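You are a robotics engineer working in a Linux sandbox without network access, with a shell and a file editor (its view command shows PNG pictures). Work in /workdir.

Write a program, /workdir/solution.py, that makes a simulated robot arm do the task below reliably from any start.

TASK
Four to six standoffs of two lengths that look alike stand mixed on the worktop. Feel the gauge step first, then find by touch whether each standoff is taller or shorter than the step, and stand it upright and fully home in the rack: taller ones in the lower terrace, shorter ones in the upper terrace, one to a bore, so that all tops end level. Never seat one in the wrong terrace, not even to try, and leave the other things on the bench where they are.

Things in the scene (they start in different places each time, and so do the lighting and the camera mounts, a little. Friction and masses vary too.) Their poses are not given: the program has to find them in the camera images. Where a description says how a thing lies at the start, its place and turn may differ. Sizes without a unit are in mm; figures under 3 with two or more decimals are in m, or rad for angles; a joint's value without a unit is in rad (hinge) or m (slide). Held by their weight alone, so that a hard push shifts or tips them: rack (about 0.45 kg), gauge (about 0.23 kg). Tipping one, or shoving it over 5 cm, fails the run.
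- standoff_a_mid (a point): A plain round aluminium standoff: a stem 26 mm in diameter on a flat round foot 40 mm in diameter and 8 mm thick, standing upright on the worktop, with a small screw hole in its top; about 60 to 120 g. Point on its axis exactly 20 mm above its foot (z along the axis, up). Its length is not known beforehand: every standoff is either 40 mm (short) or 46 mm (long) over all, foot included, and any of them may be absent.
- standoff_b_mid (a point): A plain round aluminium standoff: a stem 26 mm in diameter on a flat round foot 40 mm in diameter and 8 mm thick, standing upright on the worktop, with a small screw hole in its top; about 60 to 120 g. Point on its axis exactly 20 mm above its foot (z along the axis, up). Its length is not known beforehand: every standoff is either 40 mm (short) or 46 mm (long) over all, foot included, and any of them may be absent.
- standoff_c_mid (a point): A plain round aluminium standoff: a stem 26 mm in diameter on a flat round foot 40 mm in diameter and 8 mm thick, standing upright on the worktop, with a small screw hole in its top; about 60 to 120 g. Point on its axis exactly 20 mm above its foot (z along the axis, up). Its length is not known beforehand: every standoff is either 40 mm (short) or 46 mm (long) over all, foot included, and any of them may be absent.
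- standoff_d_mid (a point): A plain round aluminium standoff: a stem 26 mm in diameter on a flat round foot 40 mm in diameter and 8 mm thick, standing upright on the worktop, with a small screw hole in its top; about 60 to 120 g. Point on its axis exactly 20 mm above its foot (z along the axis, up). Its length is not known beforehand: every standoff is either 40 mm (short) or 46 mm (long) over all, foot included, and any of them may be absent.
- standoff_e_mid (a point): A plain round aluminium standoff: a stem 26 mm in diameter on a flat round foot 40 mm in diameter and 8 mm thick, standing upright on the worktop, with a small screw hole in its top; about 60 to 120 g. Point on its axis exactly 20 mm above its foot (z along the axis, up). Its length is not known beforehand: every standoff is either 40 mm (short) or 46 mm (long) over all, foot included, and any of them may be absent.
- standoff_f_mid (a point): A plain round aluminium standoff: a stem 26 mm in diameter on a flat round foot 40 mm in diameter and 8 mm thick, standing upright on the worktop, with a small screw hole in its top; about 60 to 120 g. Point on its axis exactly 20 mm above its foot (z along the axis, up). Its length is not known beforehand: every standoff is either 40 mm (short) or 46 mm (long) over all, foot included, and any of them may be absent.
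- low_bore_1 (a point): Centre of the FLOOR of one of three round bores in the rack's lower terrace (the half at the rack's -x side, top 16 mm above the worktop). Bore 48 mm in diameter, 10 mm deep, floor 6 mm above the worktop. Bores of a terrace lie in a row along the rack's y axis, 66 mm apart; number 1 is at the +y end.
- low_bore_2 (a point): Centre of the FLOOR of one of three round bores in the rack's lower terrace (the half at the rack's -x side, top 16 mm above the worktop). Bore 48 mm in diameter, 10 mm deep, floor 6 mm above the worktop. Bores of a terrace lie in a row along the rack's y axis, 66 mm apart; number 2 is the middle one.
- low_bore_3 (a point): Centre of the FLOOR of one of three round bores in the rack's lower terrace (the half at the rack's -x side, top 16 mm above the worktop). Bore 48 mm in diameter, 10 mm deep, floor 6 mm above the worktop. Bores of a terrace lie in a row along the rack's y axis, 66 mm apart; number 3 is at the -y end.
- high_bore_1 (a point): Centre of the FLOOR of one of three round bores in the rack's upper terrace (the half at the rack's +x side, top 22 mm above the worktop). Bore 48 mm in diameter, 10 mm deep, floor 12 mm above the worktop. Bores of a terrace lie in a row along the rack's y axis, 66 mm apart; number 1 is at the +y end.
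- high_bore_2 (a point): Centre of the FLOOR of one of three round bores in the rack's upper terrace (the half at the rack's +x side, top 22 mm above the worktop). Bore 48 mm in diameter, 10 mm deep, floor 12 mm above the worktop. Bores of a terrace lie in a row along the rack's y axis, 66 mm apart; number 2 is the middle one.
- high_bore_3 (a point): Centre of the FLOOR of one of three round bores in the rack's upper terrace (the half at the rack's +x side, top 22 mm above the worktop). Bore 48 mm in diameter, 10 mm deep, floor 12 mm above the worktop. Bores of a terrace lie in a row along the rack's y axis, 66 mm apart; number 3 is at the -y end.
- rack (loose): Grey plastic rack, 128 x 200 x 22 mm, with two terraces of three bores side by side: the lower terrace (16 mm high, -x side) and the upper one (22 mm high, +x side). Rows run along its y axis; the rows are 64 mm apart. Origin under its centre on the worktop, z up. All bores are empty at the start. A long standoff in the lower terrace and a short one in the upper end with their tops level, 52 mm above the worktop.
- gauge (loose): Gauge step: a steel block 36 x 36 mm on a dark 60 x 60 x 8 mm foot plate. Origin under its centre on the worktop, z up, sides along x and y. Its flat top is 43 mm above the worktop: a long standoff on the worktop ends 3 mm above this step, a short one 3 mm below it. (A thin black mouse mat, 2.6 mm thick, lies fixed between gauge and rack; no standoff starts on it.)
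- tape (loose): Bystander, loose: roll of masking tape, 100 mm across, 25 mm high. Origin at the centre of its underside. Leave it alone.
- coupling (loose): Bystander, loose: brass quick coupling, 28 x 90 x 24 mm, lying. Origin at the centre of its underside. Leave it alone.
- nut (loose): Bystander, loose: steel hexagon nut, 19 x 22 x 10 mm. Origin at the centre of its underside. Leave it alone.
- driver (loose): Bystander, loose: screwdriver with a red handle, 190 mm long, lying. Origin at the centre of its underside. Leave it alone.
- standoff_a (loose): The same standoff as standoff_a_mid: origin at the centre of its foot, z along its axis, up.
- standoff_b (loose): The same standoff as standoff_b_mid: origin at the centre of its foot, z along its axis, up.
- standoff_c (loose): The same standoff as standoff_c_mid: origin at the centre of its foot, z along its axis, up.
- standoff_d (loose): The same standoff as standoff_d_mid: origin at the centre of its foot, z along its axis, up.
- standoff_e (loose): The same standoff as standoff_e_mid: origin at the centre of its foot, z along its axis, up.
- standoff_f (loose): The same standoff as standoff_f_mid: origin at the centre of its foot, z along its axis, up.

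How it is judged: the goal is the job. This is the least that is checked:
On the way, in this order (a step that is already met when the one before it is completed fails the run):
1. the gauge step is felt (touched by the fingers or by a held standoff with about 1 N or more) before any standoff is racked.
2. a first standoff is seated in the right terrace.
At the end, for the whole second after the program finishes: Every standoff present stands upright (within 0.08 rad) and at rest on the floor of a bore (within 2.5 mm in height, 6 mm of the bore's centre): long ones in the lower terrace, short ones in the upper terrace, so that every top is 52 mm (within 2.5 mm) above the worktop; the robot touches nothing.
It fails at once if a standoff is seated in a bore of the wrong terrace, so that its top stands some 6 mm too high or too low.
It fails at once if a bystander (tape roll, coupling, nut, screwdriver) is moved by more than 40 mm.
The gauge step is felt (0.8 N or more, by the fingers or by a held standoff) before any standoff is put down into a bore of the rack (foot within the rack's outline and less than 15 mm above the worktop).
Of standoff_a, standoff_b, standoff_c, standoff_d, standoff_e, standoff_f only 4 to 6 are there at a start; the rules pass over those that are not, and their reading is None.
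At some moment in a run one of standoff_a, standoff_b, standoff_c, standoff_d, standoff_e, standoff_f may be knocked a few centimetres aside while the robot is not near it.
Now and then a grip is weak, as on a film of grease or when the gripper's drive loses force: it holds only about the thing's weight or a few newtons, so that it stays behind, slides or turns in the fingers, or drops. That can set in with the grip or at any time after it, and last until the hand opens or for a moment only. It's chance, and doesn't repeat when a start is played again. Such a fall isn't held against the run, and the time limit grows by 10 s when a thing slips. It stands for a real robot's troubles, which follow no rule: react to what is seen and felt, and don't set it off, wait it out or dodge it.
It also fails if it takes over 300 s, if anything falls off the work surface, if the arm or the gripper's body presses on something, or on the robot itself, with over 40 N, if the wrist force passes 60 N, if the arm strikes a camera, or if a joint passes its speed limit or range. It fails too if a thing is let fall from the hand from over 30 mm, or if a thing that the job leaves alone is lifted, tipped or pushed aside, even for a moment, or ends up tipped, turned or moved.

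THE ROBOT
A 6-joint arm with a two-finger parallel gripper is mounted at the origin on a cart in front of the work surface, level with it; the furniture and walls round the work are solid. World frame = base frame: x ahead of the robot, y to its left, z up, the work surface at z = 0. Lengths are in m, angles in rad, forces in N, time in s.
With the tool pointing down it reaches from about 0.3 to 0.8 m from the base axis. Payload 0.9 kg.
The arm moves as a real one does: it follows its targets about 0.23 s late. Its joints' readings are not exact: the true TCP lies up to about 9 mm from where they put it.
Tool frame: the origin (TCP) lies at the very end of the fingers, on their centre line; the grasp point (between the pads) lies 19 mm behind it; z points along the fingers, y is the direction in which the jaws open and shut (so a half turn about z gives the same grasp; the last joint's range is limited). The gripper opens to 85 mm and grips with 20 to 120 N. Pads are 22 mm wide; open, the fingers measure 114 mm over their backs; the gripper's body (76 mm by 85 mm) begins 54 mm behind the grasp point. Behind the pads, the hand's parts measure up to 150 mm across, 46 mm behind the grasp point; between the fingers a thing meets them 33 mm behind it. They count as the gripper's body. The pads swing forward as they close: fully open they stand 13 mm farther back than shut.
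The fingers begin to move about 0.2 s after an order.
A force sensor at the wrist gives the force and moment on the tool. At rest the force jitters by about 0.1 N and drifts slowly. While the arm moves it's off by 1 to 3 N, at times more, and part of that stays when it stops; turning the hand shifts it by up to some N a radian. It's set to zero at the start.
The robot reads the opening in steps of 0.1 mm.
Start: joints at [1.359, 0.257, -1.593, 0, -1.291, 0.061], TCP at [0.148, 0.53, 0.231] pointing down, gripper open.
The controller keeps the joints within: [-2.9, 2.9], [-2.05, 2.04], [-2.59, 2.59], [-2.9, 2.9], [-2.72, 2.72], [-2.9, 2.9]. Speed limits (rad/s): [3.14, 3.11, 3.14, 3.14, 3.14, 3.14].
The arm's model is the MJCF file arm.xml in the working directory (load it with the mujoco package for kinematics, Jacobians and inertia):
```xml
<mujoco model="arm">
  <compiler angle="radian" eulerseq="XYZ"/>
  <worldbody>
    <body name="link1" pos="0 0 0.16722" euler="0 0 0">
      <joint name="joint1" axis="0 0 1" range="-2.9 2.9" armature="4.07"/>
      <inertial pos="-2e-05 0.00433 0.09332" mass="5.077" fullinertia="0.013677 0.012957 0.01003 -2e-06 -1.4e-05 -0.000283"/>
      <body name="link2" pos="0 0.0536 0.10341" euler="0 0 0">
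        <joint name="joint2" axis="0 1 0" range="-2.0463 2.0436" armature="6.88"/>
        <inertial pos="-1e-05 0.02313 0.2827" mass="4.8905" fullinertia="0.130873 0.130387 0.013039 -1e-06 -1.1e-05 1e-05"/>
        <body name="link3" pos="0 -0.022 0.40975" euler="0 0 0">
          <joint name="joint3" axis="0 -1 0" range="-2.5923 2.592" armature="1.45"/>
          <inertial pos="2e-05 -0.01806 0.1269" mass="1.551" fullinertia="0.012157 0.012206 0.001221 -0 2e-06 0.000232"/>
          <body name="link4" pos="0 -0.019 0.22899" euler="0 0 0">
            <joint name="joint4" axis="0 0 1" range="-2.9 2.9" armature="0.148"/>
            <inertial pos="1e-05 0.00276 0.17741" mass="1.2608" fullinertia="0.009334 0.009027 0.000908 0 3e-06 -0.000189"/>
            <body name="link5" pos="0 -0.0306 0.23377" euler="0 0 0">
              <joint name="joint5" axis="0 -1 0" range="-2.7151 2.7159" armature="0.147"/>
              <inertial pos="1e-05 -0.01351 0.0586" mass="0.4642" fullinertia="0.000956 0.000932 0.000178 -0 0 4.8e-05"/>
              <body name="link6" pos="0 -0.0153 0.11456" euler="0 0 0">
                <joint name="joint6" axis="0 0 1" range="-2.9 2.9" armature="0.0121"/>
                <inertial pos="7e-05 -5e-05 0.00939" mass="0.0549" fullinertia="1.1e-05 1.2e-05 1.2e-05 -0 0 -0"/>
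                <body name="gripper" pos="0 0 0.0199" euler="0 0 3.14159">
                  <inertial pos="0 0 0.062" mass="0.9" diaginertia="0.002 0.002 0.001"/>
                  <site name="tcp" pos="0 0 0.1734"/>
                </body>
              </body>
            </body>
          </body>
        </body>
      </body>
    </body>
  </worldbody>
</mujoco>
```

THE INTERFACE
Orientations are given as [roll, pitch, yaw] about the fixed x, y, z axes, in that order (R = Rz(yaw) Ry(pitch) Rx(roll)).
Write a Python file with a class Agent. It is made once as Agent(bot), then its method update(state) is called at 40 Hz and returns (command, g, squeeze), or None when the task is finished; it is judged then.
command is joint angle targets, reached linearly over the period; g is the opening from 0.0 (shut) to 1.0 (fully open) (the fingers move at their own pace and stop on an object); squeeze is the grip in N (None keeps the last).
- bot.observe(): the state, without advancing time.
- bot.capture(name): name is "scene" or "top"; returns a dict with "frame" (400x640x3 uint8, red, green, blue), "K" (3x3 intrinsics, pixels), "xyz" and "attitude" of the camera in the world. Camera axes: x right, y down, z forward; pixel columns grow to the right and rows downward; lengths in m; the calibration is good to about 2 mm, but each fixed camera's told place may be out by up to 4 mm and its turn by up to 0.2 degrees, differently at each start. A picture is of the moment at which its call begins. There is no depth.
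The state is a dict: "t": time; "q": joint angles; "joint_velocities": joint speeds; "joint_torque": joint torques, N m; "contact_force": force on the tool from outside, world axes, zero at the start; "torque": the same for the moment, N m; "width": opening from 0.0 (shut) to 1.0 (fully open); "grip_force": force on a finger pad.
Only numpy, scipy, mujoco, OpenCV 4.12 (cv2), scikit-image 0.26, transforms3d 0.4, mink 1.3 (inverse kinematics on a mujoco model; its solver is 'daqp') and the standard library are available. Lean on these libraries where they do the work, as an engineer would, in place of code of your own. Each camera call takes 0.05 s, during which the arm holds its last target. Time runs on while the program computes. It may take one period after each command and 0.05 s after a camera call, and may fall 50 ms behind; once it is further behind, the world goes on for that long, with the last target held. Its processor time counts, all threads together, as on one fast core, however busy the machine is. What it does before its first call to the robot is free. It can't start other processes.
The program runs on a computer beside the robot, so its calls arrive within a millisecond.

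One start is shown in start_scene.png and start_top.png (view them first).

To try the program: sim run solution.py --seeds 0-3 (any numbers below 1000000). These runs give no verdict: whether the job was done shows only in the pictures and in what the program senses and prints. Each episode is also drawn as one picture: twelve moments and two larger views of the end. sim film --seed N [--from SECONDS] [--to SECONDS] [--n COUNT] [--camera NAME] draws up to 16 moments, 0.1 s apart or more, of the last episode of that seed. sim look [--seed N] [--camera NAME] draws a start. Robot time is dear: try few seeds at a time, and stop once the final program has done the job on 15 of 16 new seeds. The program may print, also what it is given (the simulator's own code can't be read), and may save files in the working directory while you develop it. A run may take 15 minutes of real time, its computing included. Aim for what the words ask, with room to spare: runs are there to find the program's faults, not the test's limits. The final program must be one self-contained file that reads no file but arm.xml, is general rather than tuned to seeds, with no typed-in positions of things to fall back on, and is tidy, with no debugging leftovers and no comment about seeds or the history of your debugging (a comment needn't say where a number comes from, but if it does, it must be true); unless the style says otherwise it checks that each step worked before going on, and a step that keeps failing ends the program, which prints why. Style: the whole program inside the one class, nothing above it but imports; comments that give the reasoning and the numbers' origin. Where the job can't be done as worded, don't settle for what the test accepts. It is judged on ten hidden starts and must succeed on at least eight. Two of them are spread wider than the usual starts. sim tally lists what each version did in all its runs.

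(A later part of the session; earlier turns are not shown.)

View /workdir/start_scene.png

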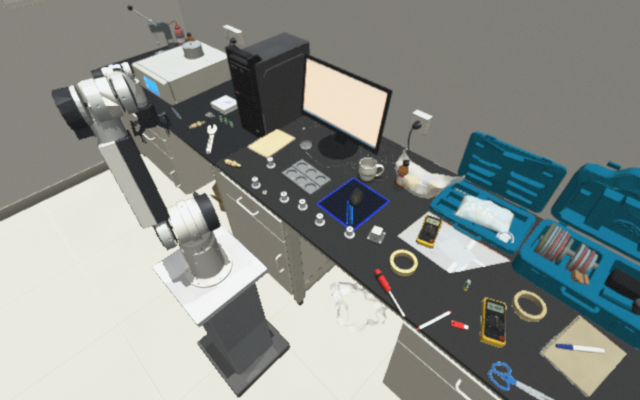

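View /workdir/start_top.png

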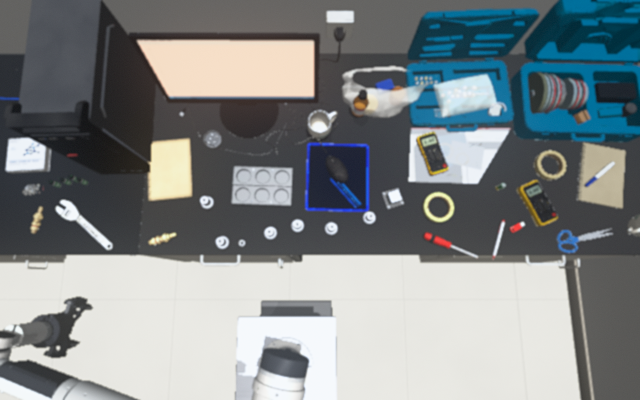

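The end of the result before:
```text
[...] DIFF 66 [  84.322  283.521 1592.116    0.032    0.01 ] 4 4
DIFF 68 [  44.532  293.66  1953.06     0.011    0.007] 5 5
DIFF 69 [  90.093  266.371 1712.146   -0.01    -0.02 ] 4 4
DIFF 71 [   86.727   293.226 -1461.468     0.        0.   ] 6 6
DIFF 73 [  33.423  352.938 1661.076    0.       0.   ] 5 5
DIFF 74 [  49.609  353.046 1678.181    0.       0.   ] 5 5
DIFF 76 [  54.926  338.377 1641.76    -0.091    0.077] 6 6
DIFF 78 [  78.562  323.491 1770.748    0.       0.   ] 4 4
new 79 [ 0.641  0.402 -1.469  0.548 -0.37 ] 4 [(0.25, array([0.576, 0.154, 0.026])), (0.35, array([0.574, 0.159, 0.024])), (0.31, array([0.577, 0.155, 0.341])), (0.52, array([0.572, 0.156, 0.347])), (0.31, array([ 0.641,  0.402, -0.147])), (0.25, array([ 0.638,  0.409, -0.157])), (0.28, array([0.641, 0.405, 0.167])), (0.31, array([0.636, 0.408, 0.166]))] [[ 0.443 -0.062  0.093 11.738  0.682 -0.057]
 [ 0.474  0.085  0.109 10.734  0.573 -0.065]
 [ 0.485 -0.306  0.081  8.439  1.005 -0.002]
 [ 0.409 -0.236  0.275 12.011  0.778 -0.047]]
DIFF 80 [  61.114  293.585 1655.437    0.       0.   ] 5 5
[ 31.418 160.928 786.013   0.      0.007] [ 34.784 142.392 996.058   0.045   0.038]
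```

```bash
cd /workdir && wc -l solution.py && sed -n 1,560p solution.py
```

```bash
cd /workdir && sed -n 560,1120p solution.py
```

```bash
cd /workdir && cat dev/sv.py; ls dev data | head -80; sim tally
```

```text
1081 solution.py
import cv2
import mink
import mujoco
import numpy as np
from scipy import ndimage
from scipy.optimize import least_squares
from scipy.spatial.transform import Rotation
from skimage.feature import peak_local_max
from skimage.graph import route_through_array


class Agent:
    """Sorts standoffs into the two terraces of a rack by feeling their height.

    The job is one generator, `work`, that yields a command per control period.
    It feels the gauge step and then repeats: look, feel one standoff, centre
    it in the hand, carry it, seat it. Every round starts from a fresh picture,
    so a standoff that was knocked aside or dropped is simply found again.

    Two frames are in use, and they differ by up to some 15 mm. Places of things
    are in the top camera's frame; hand poses are in the frame of the arm's
    joint readings. `to_arm` and `worktop_z` link them, and are learnt on the way.
    """

    class Setback(Exception):
        """A step did not work; it may after another look."""

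    # Sizes from the task description, in m.
    FOOT_R, FOOT_H, STEM_R = 0.020, 0.008, 0.013
    LONG, STEP = 0.046, 0.043
    BORE_R, BORE_DEPTH, TOPS_H = 0.024, 0.010, 0.052
    RACK_HALF = np.array([0.064, 0.100])
    BORES = np.array([[x, y, z] for x, z in ((-0.032, 0.006), (0.032, 0.012))
                      for y in (0.066, 0.0, -0.066)])  # floors; lower terrace first
    CLUTTER_H = 0.025       # the tape roll, tallest of the bystanders with a given height
    REACH = 0.78            # a little short of the arm's 0.8 m
    STROKE = 0.085
    PAD_HALF = 0.011
    FINGER_THICK = 0.0145   # (114 mm over the backs - 85 mm opening) / 2
    DT = 1 / 40

    # Measured on this arm: a rigid contact peaks at up to 2 N per mm/s, and the
    # force reading wanders by about 0.5 N in a slow move. So touches are made
    # at FEEL speed (some 15 N), and moves that just might touch at WARY speed.
    FEEL, WARY = 0.008, 0.018
    TOUCH_N = 2.5
    CARRY, FREE = 0.11, 0.30    # mean speeds; the first is too slow to topple a dropped standoff
    JOINT_SPEED = 2.2       # rad/s, 70 % of the limit
    PINCH_N, GRIP_N = 20.0, 35.0    # the gripper's least; 30 times a standoff's greatest weight

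    HANG = 0.016            # fingertips over the foot's underside: 6 mm clear of a bore's rim
    CARRY_H = 0.060         # a carried foot clears seated tops (52 mm)
    TRAVEL_H = 0.105        # the empty hand clears everything and leaves it in view
    PARK = np.array([0.20, 0.33, 0.13])  # off the bench, out of both cameras' way
    MAX_IDLE_ROUNDS = 6     # calibrating and a rescue each take a round that seats nothing

    # Maps of the bench cover what the arm can reach, in 2 mm cells.
    CELL = 0.002
    GRID = np.stack(np.meshgrid(np.arange(0.28, 0.80, CELL), np.arange(-0.62, 0.62, CELL),
                                indexing="ij"), -1)

    UP = np.array([0.0, 0.0, 1.0])
    CIRCLE = np.stack([np.cos(np.arange(25) * np.pi / 12), np.sin(np.arange(25) * np.pi / 12),
                       np.zeros(25)], 1)
    SQUARE = np.array([[1.0, 1, 0], [-1, 1, 0], [-1, -1, 0], [1, -1, 0]])

    def __init__(self, bot):
        cv2.setNumThreads(1)
        self.bot = bot
        model = mujoco.MjModel.from_xml_path("arm.xml")
        self.ik = mink.Configuration(model)
        self.fk = mink.Configuration(model)
        self.task = mink.FrameTask("tcp", "site", position_cost=1.0, orientation_cost=0.3)
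        self.limits = [mink.ConfigurationLimit(model)]

        self.state = bot.observe()
        self.ik.update(self.state["q"])
        start = self.ik.get_transform_frame_to_world("tcp", "site")
        self.pos = start.translation().copy()
        self.yaw = start.rotation().compute_yaw_radians()
        self.tilt = np.zeros(3)     # rotation vector, from pointing straight down
        self.opening, self.squeeze = 0.0, self.PINCH_N
        self.holding = False

        self.gauge_top = None   # arm's z on touching the step
        self.loose = []         # places of the standoffs seen standing outside the rack
        self.racked = {}        # bore number: place of the standoff seen in it
        self.home = set()       # bores whose standoff was also felt to be fully down
        self.unexplained = []   # other new things in the picture
        self.tried = []         # places of the standoffs chosen so far
        self.alarm = None       # place of a standoff that seemed to have moved
        self.skip_check = False
        self.offsets = []       # (place seen, arm's place - place seen)
        self.levels = []        # (place, arm's z on touching the worktop there)
        self.let_go_at = None   # arm's place of a centred standoff, until it is next seen
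        self.job = self.work()

    def update(self, state):
        self.state = state
        try:
            return next(self.job, None)
        except (self.Setback, RuntimeError) as why:
            self.say(f"giving up: {why}")
            return None

    def say(self, text):
        print(f"[{self.state['t']:5.1f} s] {text}")

    # ------------------------------------------------------------------ the job

    def work(self):
        self.survey()
        idle = 0
        while len(self.home) < self.count:
            before = len(self.home)
            try:
                yield from self.round()
            except self.Setback as why:
                self.say(f"setback: {why}")
            yield from self.park()
            self.look()
            idle = 0 if len(self.home) > before else idle + 1
            if idle >= self.MAX_IDLE_ROUNDS:
                raise RuntimeError(f"{idle} rounds in a row seated nothing")
        self.say(f"done: all {self.count} standoffs are seated")

    def round(self):
        """Do what is most pressing, going by the last look."""
        if self.gauge_top is None:
            yield from self.feel_gauge()
        if self.loose and not self.offsets:
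            yield from self.calibrate()
        elif self.racked.keys() - self.home:
            yield from self.prove(min(self.racked.keys() - self.home))
        elif len(self.loose) + len(self.racked) >= self.count:
            yield from self.sort(self.choose(self.loose, self.from_rack))
        else:
            # One is astray. Any that stands in the fingers' way is dealt with first.
            crowding = [p for p in self.loose for q in self.unexplained[:1]
                        if np.linalg.norm(p - q) < 0.060]
            if crowding:
                yield from self.sort(self.choose(crowding, self.from_rack))
            else:
                yield from self.rescue(self.unexplained)

    def choose(self, places, cost):
        """The cheapest of the standoffs tried least often, lest a hemmed-in one block the rest."""
        xy = min(places, key=lambda p: (sum(np.linalg.norm(p - q) < 0.002 for q in self.tried),
                                        cost(p)))
        self.tried.append(xy)
        return xy

    def from_rack(self, xy):
        return np.linalg.norm(xy - self.rack[:2])

    def feel_gauge(self):
        """Touch the step and the worktop beside it."""
        xy = self.gauge[:2]
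        yield from self.hover(xy, self.gauge[2])
        top = yield from self.touch(self.STEP, 0.012)   # the arm may be 9 mm out
        if top is None:
            raise self.Setback("the fingers did not meet the gauge step")
        yield from self.feel_worktop(xy, top - self.STEP)
        step = top - self.worktop_z(xy)
        if abs(step - self.STEP) > 0.0015:
            self.levels.pop()
            raise self.Setback(f"the gauge step felt {step * 1e3:.1f} mm high")
        self.gauge_top = top
        self.say(f"gauge step felt: {step * 1e3:.1f} mm")

    def feel_worktop(self, near, expected):
        """Touch bare worktop close to a thing.

        The arm's height error changes by millimetres across the bench, and step and
        standoff differ by only three. So both are measured from the worktop near them.
        """
        spot = self.clear_spot(near)
        yaws, cost = self.rate_yaws(spot, 0.0, 0.045)
        yield from self.hover(spot, yaws[np.argmin(cost)])
        level = yield from self.touch(expected, 0.008)
        if level is None:
            raise self.Setback("the fingers did not meet the worktop")
        self.levels.append((spot, level))

    def calibrate(self):
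        """Centre a standoff under the hand and leave it there for the camera to see."""
        def awkwardness(xy):
            room = min(np.linalg.norm(xy - other) for other in self.loose + [self.gauge[:2]]
                       if other is not xy)
            return self.from_rack(xy) - 4 * min(room, 0.095)

        xy = self.choose(self.loose, awkwardness)
        level = self.worktop_z(xy)
        yield from self.hover(xy, self.plan_grip(xy, 0.062)[0])
        # Nothing was felt here yet: open wide, and stay 4 mm further from the foot.
        centred = yield from self.grip(xy, level + 0.004, level + self.LONG + 0.004, 0.062)
        if centred and self.from_rack(xy) < 0.17:
            yield from self.release(centred)
        else:
            # The frames also differ by a turn, some 1 mm in 100, so match them by the rack.
            yield from self.lift()
            yield from self.set_down(xy, self.bores()[1, :2], centred=centred)

    def sort(self, xy):
        """Feel a standoff's height and seat it in its terrace."""
        if not any(np.linalg.norm(xy - spot) < 0.20 and abs(np.hypot(*xy) - np.hypot(*spot)) < 0.05
                   for spot, _ in self.levels):
            yield from self.feel_worktop(xy, self.worktop_z(xy))
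        level = self.worktop_z(xy)
        yield from self.hover(xy, self.plan_grip(xy, 0.050)[0])
        top = yield from self.touch(level + self.STEP, 0.009)
        if top is None:
            raise self.Setback("the fingers did not meet the standoff")
        excess = (top - level) - (self.gauge_top - self.worktop_z(self.gauge[:2]))
        self.say(f"standoff at {xy.round(3)} ends {excess * 1e3:+.1f} mm from the step")

        centred = yield from self.grip(xy, level, top, 0.050)
        hang = self.tcp()[2] - level
        yield from self.lift()
        # Only a reading within 1.5 mm of +3 or -3, taken on bare worktop, is trusted.
        if abs(abs(excess) - 0.003) > 0.0015 or self.fixed_heights[self.cell(xy)] > 0:
            yield from self.set_down(xy, xy)
            del self.levels[1:]     # only the one by the gauge was checked against a known height
            raise self.Setback("its height is in doubt; it was moved to be felt again")
        yield from self.seat(xy, range(3) if excess > 0 else range(3, 6), hang, centred)

    def seat(self, start, terrace, hang, centred):
        """Carry the held standoff to a free bore and lower it on to the floor."""
        bores = self.bores()
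        free = [k for k in terrace if k not in self.racked]
        if not free:
            yield from self.set_down(start, start)
            raise self.Setback("its terrace is full")
        # The nearest bore, but never both ends before the middle, which would be walled in.
        if len(free) == 2 and terrace[1] in free:
            free = [terrace[1]]
        k = min(free, key=lambda k: np.linalg.norm(bores[k, :2] - start))
        xy = bores[k, :2]
        wrong = np.delete(bores[:, :2], terrace, axis=0)
        yield from self.carry(start, xy, wrong, self.easy_yaw(self.rack[2], xy))

        # Down slowly all the way: a standoff that has slid in the fingers lands early.
        floor = self.worktop_z(xy) + bores[k, 2] + hang
        met = yield from self.lower(floor + self.BORE_DEPTH + 0.003, self.WARY)
        if met is None:
            met = yield from self.lower(floor - 0.004, self.FEEL)
        early = self.tcp()[2] - floor
        # On the rim it would stop a whole bore's depth early, or more.
        if early > 0.6 * self.BORE_DEPTH:
            yield from self.lift()
            yield from self.set_down(xy, xy, wrong)
            if not self.home:
                self.offsets = []   # no seat has borne them out yet
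            raise self.Setback(f"it stopped {early * 1e3:.0f} mm above the bore's floor")
        yield from self.release(centred and early < 0.0025, 0.042)
        # A weak grip slides before the floor is felt; that standoff's top is felt next round.
        if met is not None and abs(early) < 0.0025:
            self.home.add(k)
        self.say(f"let go in {self.bore_name(k)}, {early * 1e3:+.1f} mm from the expected depth")

    def prove(self, k):
        """Feel the top of a standoff that was not felt going home: it may lean on the rim."""
        xy = self.racked[k]
        wanted = self.worktop_z(xy) + self.TOPS_H
        yield from self.hover(xy, self.rack[2])
        top = yield from self.touch(wanted + 0.005, 0.012)
        if top is not None and abs(top - wanted) < 0.0025:
            self.home.add(k)
            self.say(f"the standoff in {self.bore_name(k)} is home")
        else:
            del self.racked[k]
            yield from self.rescue([xy])

    @staticmethod
    def bore_name(k):
        return f"bore {k % 3 + 1} of the {'lower' if k < 3 else 'upper'} terrace"

    def rescue(self, places):
        """Stand up a standoff that leans, lies, or stands on the rack.

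        The jaws take the stem from both sides of the plane it leans in, and the hand
        then rights it by leaning the other way. A lying one is 1.77 rad from upright.
        The hand leans up to 0.5 rad to take it and 1.0 rad to put it down (its body is
        then still 30 mm up), and the standoff falls the rest of the way on to its foot.
        """
        foot, axis = self.find_stray(places)
        lean = np.arccos(axis[2])
        self.say(f"a standoff at {foot.round(3)} leans by {lean:.2f} rad; standing it up")
        # One on its head is taken by the foot; it is only laid down, and stood up next time.
        on_head = lean > 2.6
        middle = foot + (0.008 if on_head else 0.028) * axis
        xy, heading = middle[:2], np.arctan2(axis[1], axis[0])
        if lean < 0.15 or on_head:
            heading = self.plan_grip(xy, 0.056)[0] + np.pi / 2
        # Leaning far towards the base would straighten the wrist into its singularity.
        take = np.clip(lean - 1.2, 0, 0.37 + 0.13 * np.cos(heading - np.arctan2(xy[1], xy[0])))
        put = min(lean - take, 1.0)

        # The tips go 10 mm past the stem's axis, but keep 3 mm off what it lies on.
        tilt = self.lean_to(heading, take)
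        tips = middle - 0.010 * Rotation.from_rotvec(tilt).apply(self.UP)
        ground = 0 if on_head else max(foot[2] - self.FOOT_R * np.sin(lean), 0)
        z = self.worktop_z(xy) + max(tips[2], ground + 0.003 + self.PAD_HALF * np.sin(take))
        yield from self.hover(tips[:2], heading)
        facing = self.yaw - heading         # whole half turns
        yield from self.move([self.pos], self.FREE, tilt=tilt)
        yield from self.jaws(0.056)
        yield from self.move_z(max(z + 0.035, self.TOPS_H + 0.015))
        yield from self.settle(0.002)
        if (yield from self.lower(z, self.WARY)) is not None:
            yield from self.move_z(self.tcp()[2] + 0.005)   # the pads swing forward as they close
        yield from self.close(self.GRIP_N, self.FOOT_R if on_head else self.STEM_R)
        yield from self.lift()
        yield from self.move([self.pos], self.FREE, tilt=np.zeros(3))

        spot, side = self.leaning_spot(xy) if put > 0.5 else (self.clear_spot(xy), heading + np.pi)
        bearing = np.arctan2(spot[1], spot[0])
        yaw = bearing + (side + np.pi + facing - bearing + np.pi) % (2 * np.pi) - np.pi
        yield from self.carry(xy, spot, self.bores()[:, :2], yaw)
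        yield from self.move([self.pos], self.FREE, tilt=self.lean_to(side, put))
        yield from self.put_down()

    @staticmethod
    def lean_to(heading, angle):
        """Rotation vector that tips the vertical towards a heading."""
        return angle * np.array([-np.sin(heading), np.cos(heading), 0])

    def set_down(self, start, near, avoid=(), centred=False):
        """Stand the held standoff on a clear piece of worktop."""
        spot = self.clear_spot(near)
        yield from self.carry(start, spot, avoid, self.easy_yaw(self.yaw, spot))
        yield from self.put_down(centred)

    def put_down(self, centred=False):
        """Lower the held standoff until it stands, or the fingertips reach its foot."""
        yield from self.settle(0.002)
        yield from self.lower(self.worktop_z(self.pos[:2]) + self.FOOT_H + 0.002, self.WARY)
        yield from self.release(centred)

    # ----------------------------------------------------------------- handling

    def grip(self, xy, level, top, opening):
        """Grip an upright standoff from above. Returns whether it is centred both ways.

        Closing jaws centre the stem only along their own direction, so a light
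        pinch comes first and the grip follows a quarter turn later. That leaves
        the bore's whole 4 mm of play for the error in finding the bore.
        """
        yaw, pinch_h, turn_h, grip_h = self.plan_grip(xy, opening)
        highest = top - level - 0.008       # the pads need some stem to hold
        if grip_h > highest:
            raise self.Setback("there is no room for the fingers beside the standoff")
        centred = pinch_h <= highest
        yield from self.move_z(top + 0.006)
        yield from self.turn(yaw if centred else yaw + np.pi / 2)
        yield from self.jaws(opening)
        if centred:
            yield from self.straddle(level + pinch_h)
            yield from self.close(self.PINCH_N)
            yield from self.jaws(opening)
            yield from self.move_z(level + turn_h)
            yield from self.turn(yaw + np.pi / 2)
        yield from self.straddle(level + grip_h)
        yield from self.close(self.GRIP_N)
        return centred

    def straddle(self, z):
        """Lower the open fingers past the stem."""
        if (yield from self.lower(z, self.WARY)) is not None:
            raise self.Setback("a finger came down on something")
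        yield from self.settle()

    def close(self, force, radius=STEM_R):
        """Close at 50 mm/s, so that the standoff is slid to the middle, not flicked.

        The last wait covers the fingers' 0.2 s delay.
        """
        self.squeeze = force
        while self.opening > 2 * radius - 0.006:
            self.opening -= 0.05 * self.DT
            yield from self.step()
        self.opening = 0.0
        yield from self.wait(0.4)
        if abs(self.gap() - 2 * radius) > 0.004:
            raise self.Setback(f"the jaws closed to {self.gap() * 1e3:.0f} mm, not on the standoff")

    def gap(self):
        return self.state["width"] * self.STROKE

    def jaws(self, opening):
        self.opening = opening
        for _ in range(60):
            yield from self.step()
            if abs(self.gap() - opening) < 0.002:
                return
        raise self.Setback("the jaws did not reach their opening")

    def lift(self):
        """Raise the held standoff; if it stays behind, the jaws shut and `step` notices."""
        self.holding = True
        yield from self.move_z(self.tcp()[2] + self.CARRY_H, 0.07)
        yield from self.settle(0.002)

    def carry(self, start, goal, avoid, yaw):
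        path = np.array([np.r_[self.to_arm(p), self.pos[2]]
                         for p in self.route(start, goal, avoid)[1:]])
        yield from self.move(path, self.CARRY, yaw)
        yield from self.settle(0.001)

    def release(self, centred, opening=0.054):
        self.holding = False
        self.let_go_at = self.tcp()[:2] if centred else None
        yield from self.jaws(opening)

    def touch(self, expected, margin):
        """With shut fingers, feel for a surface within `margin` of a height."""
        yield from self.move_z(expected + margin, 0.10)
        yield from self.settle(0.0015)
        return (yield from self.lower(expected - margin, self.FEEL))

    def lower(self, z, speed):
        """Go down to z or to a contact. Returns the height of the contact, or None.

        The force reading is offset by earlier moves, so it is compared with its
        own recent level, and a rise counts only if it lasts once the arm stops.
        """
        recent = [self.state["contact_force"][2]]
        trailing = 12   # periods for the arm to catch up after the last target
        while trailing:
            if self.pos[2] <= z:
                trailing -= 1
            self.pos[2] = min(self.pos[2], max(z, self.pos[2] - speed * self.DT))
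            yield from self.step()
            base = np.median(recent[-20:])
            if self.state["contact_force"][2] - base > self.TOUCH_N:
                self.pos[2] = self.tcp()[2] - 0.0005
                yield from self.wait(0.1)
                if self.state["contact_force"][2] - base > self.TOUCH_N:
                    return self.tcp()[2]
            recent.append(self.state["contact_force"][2])
        return None

    def hover(self, xy, yaw):
        """Bring the shut fingers over a place, and check that nothing near it has moved."""
        yield from self.move_z(max(self.pos[2], self.TOPS_H + 0.025))
        self.opening = 0.0
        yield from self.move([np.r_[self.to_arm(xy), self.TRAVEL_H]], self.FREE,
                             self.easy_yaw(yaw, xy))
        yield from self.jaws(0.0)
        self.check_unmoved(xy)

    def park(self):
        """Leave the cameras' view with an empty hand, whatever the round ended in."""
        if self.holding:
            yield from self.put_down()
        elif self.gap() > self.opening + 0.004:     # shut on something: do not take it along
            yield from self.release(False, min(self.gap() + 0.020, self.STROKE))
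        yield from self.move_z(max(self.pos[2], self.TRAVEL_H))
        yield from self.move([self.pos], self.FREE, tilt=np.zeros(3))
        yield from self.move([self.PARK], self.FREE, np.clip(self.yaw, -0.5, 1.5))
        yield from self.settle(0.003)

    # ------------------------------------------------------------------- motion

    def tcp(self):
        self.fk.update(self.state["q"])
        return self.fk.get_transform_frame_to_world("tcp", "site").translation().copy()

    def easy_yaw(self, yaw, at):
        """This yaw, or the same grasp half turns on, whichever is the least to turn.

        The last joint stands at about (bearing of the hand - yaw) and stops at 2.9 rad.
        """
        bearing = np.arctan2(at[1], at[0])
        choices = [y for y in yaw + np.pi * np.arange(-3, 4) if abs(bearing - y) < 2.0]
        return min(choices, key=lambda y: abs(y - self.yaw))

    def step(self):
        """Command the present target, over several periods if a joint would be too fast."""
        before = self.ik.q.copy()
        rotation = mink.SO3.exp(self.tilt) @ mink.SO3.from_rpy_radians(np.pi, 0, self.yaw)
        self.task.set_target(mink.SE3.from_rotation_and_translation(rotation, self.pos))
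        for _ in range(10):
            if np.linalg.norm(self.task.compute_error(self.ik)) < 2e-5:
                break
            speed = mink.solve_ik(self.ik, [self.task], 1.0, "daqp", 1e-8, limits=self.limits)
            self.ik.integrate_inplace(speed, 1.0)
        else:
            raise RuntimeError(f"the arm cannot reach {self.pos.round(3)}")
        change = self.ik.q - before
        periods = int(np.abs(change).max() / (self.JOINT_SPEED * self.DT)) + 1
        for k in range(1, periods + 1):
            yield before + change * k / periods, self.opening / self.STROKE, self.squeeze
        if self.holding and self.gap() < self.STEM_R:
            self.holding = False
            raise self.Setback("the standoff slipped out of the fingers")

    def wait(self, seconds):
        for _ in range(round(seconds / self.DT)):
            yield from self.step()

    def settle(self, within=0.0005):
        for _ in range(60):
            if np.linalg.norm(self.tcp() - self.pos) < within:
                return
            yield from self.step()
        raise self.Setback("the arm is held off its target")

    def move(self, points, speed, yaw=None, tilt=None):
        """Follow a polyline with a minimum-jerk profile; `speed` is the mean."""
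        path = np.vstack([self.pos, points])
        along = np.r_[0, np.cumsum(np.linalg.norm(np.diff(path, axis=0), axis=1))]
        start = np.r_[self.yaw, self.tilt]
        turn = np.r_[self.yaw if yaw is None else yaw, self.tilt if tilt is None else tilt] - start
        if along[-1] < 1e-4 and np.linalg.norm(turn) < 1e-3:
            return
        seconds = max(along[-1] / speed, abs(turn[0]) / 1.3, np.linalg.norm(turn[1:]) / 0.5, 0.4)
        for u in np.linspace(0, 1, int(seconds / self.DT) + 1)[1:]:
            s = u ** 3 * (10 - 15 * u + 6 * u * u)
            self.pos = np.array([np.interp(s * along[-1], along, c) for c in path.T])
            self.yaw, self.tilt = start[0] + s * turn[0], start[1:] + s * turn[1:]
            yield from self.step()

    def move_z(self, z, speed=0.15):
        yield from self.move([np.r_[self.pos[:2], z]], speed)

    def turn(self, yaw):
        yield from self.move([self.pos], self.FREE, self.easy_yaw(yaw, self.pos))

    # ------------------------------------------- from the camera's frame to the arm's

    @staticmethod
    def regress(parts, samples, xy, noise):
        """The likeliest error at xy, given samples of it (ridge regression).

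        parts(x, y, reach) lists the ways the error can arise, each at its likely size.
        """
        def columns(place):
            return np.array(parts(*place, np.hypot(*place))).T

        a = np.vstack([columns(place) for place, _ in samples])
        b = np.hstack([value for _, value in samples])
        return columns(xy) @ np.linalg.solve(a.T @ a + noise ** 2 * np.eye(a.shape[1]), a.T @ b)

    def to_arm(self, xy):
        """Joint readings that put the TCP 9 mm out at 0.6 m are off by the order of 0.01 rad."""
        def parts(x, y, reach):
            u, v = 0.003 * (x - self.rack[0]), 0.003 * (y - self.rack[1])
            return [(0.004, 0), (0, 0.004),                     # the camera's place
                    (u, 0), (v, 0), (0, u), (0, v),             # its turn and height
                    (-0.01 * y, 0.01 * x),                      # the first joint
                    (0.004 * x / reach, 0.004 * y / reach)]     # the others

        return xy + self.regress(parts, self.offsets, xy, 0.0006) if self.offsets else xy

    def worktop_z(self, xy):
        """Joint errors make a height error that goes with the reach; a slight slope is allowed."""
        return self.regress(lambda x, y, reach: [0.005, 0.01 * reach, 0.001 * x, 0.001 * y],
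                            self.levels, xy, 0.0001)
```

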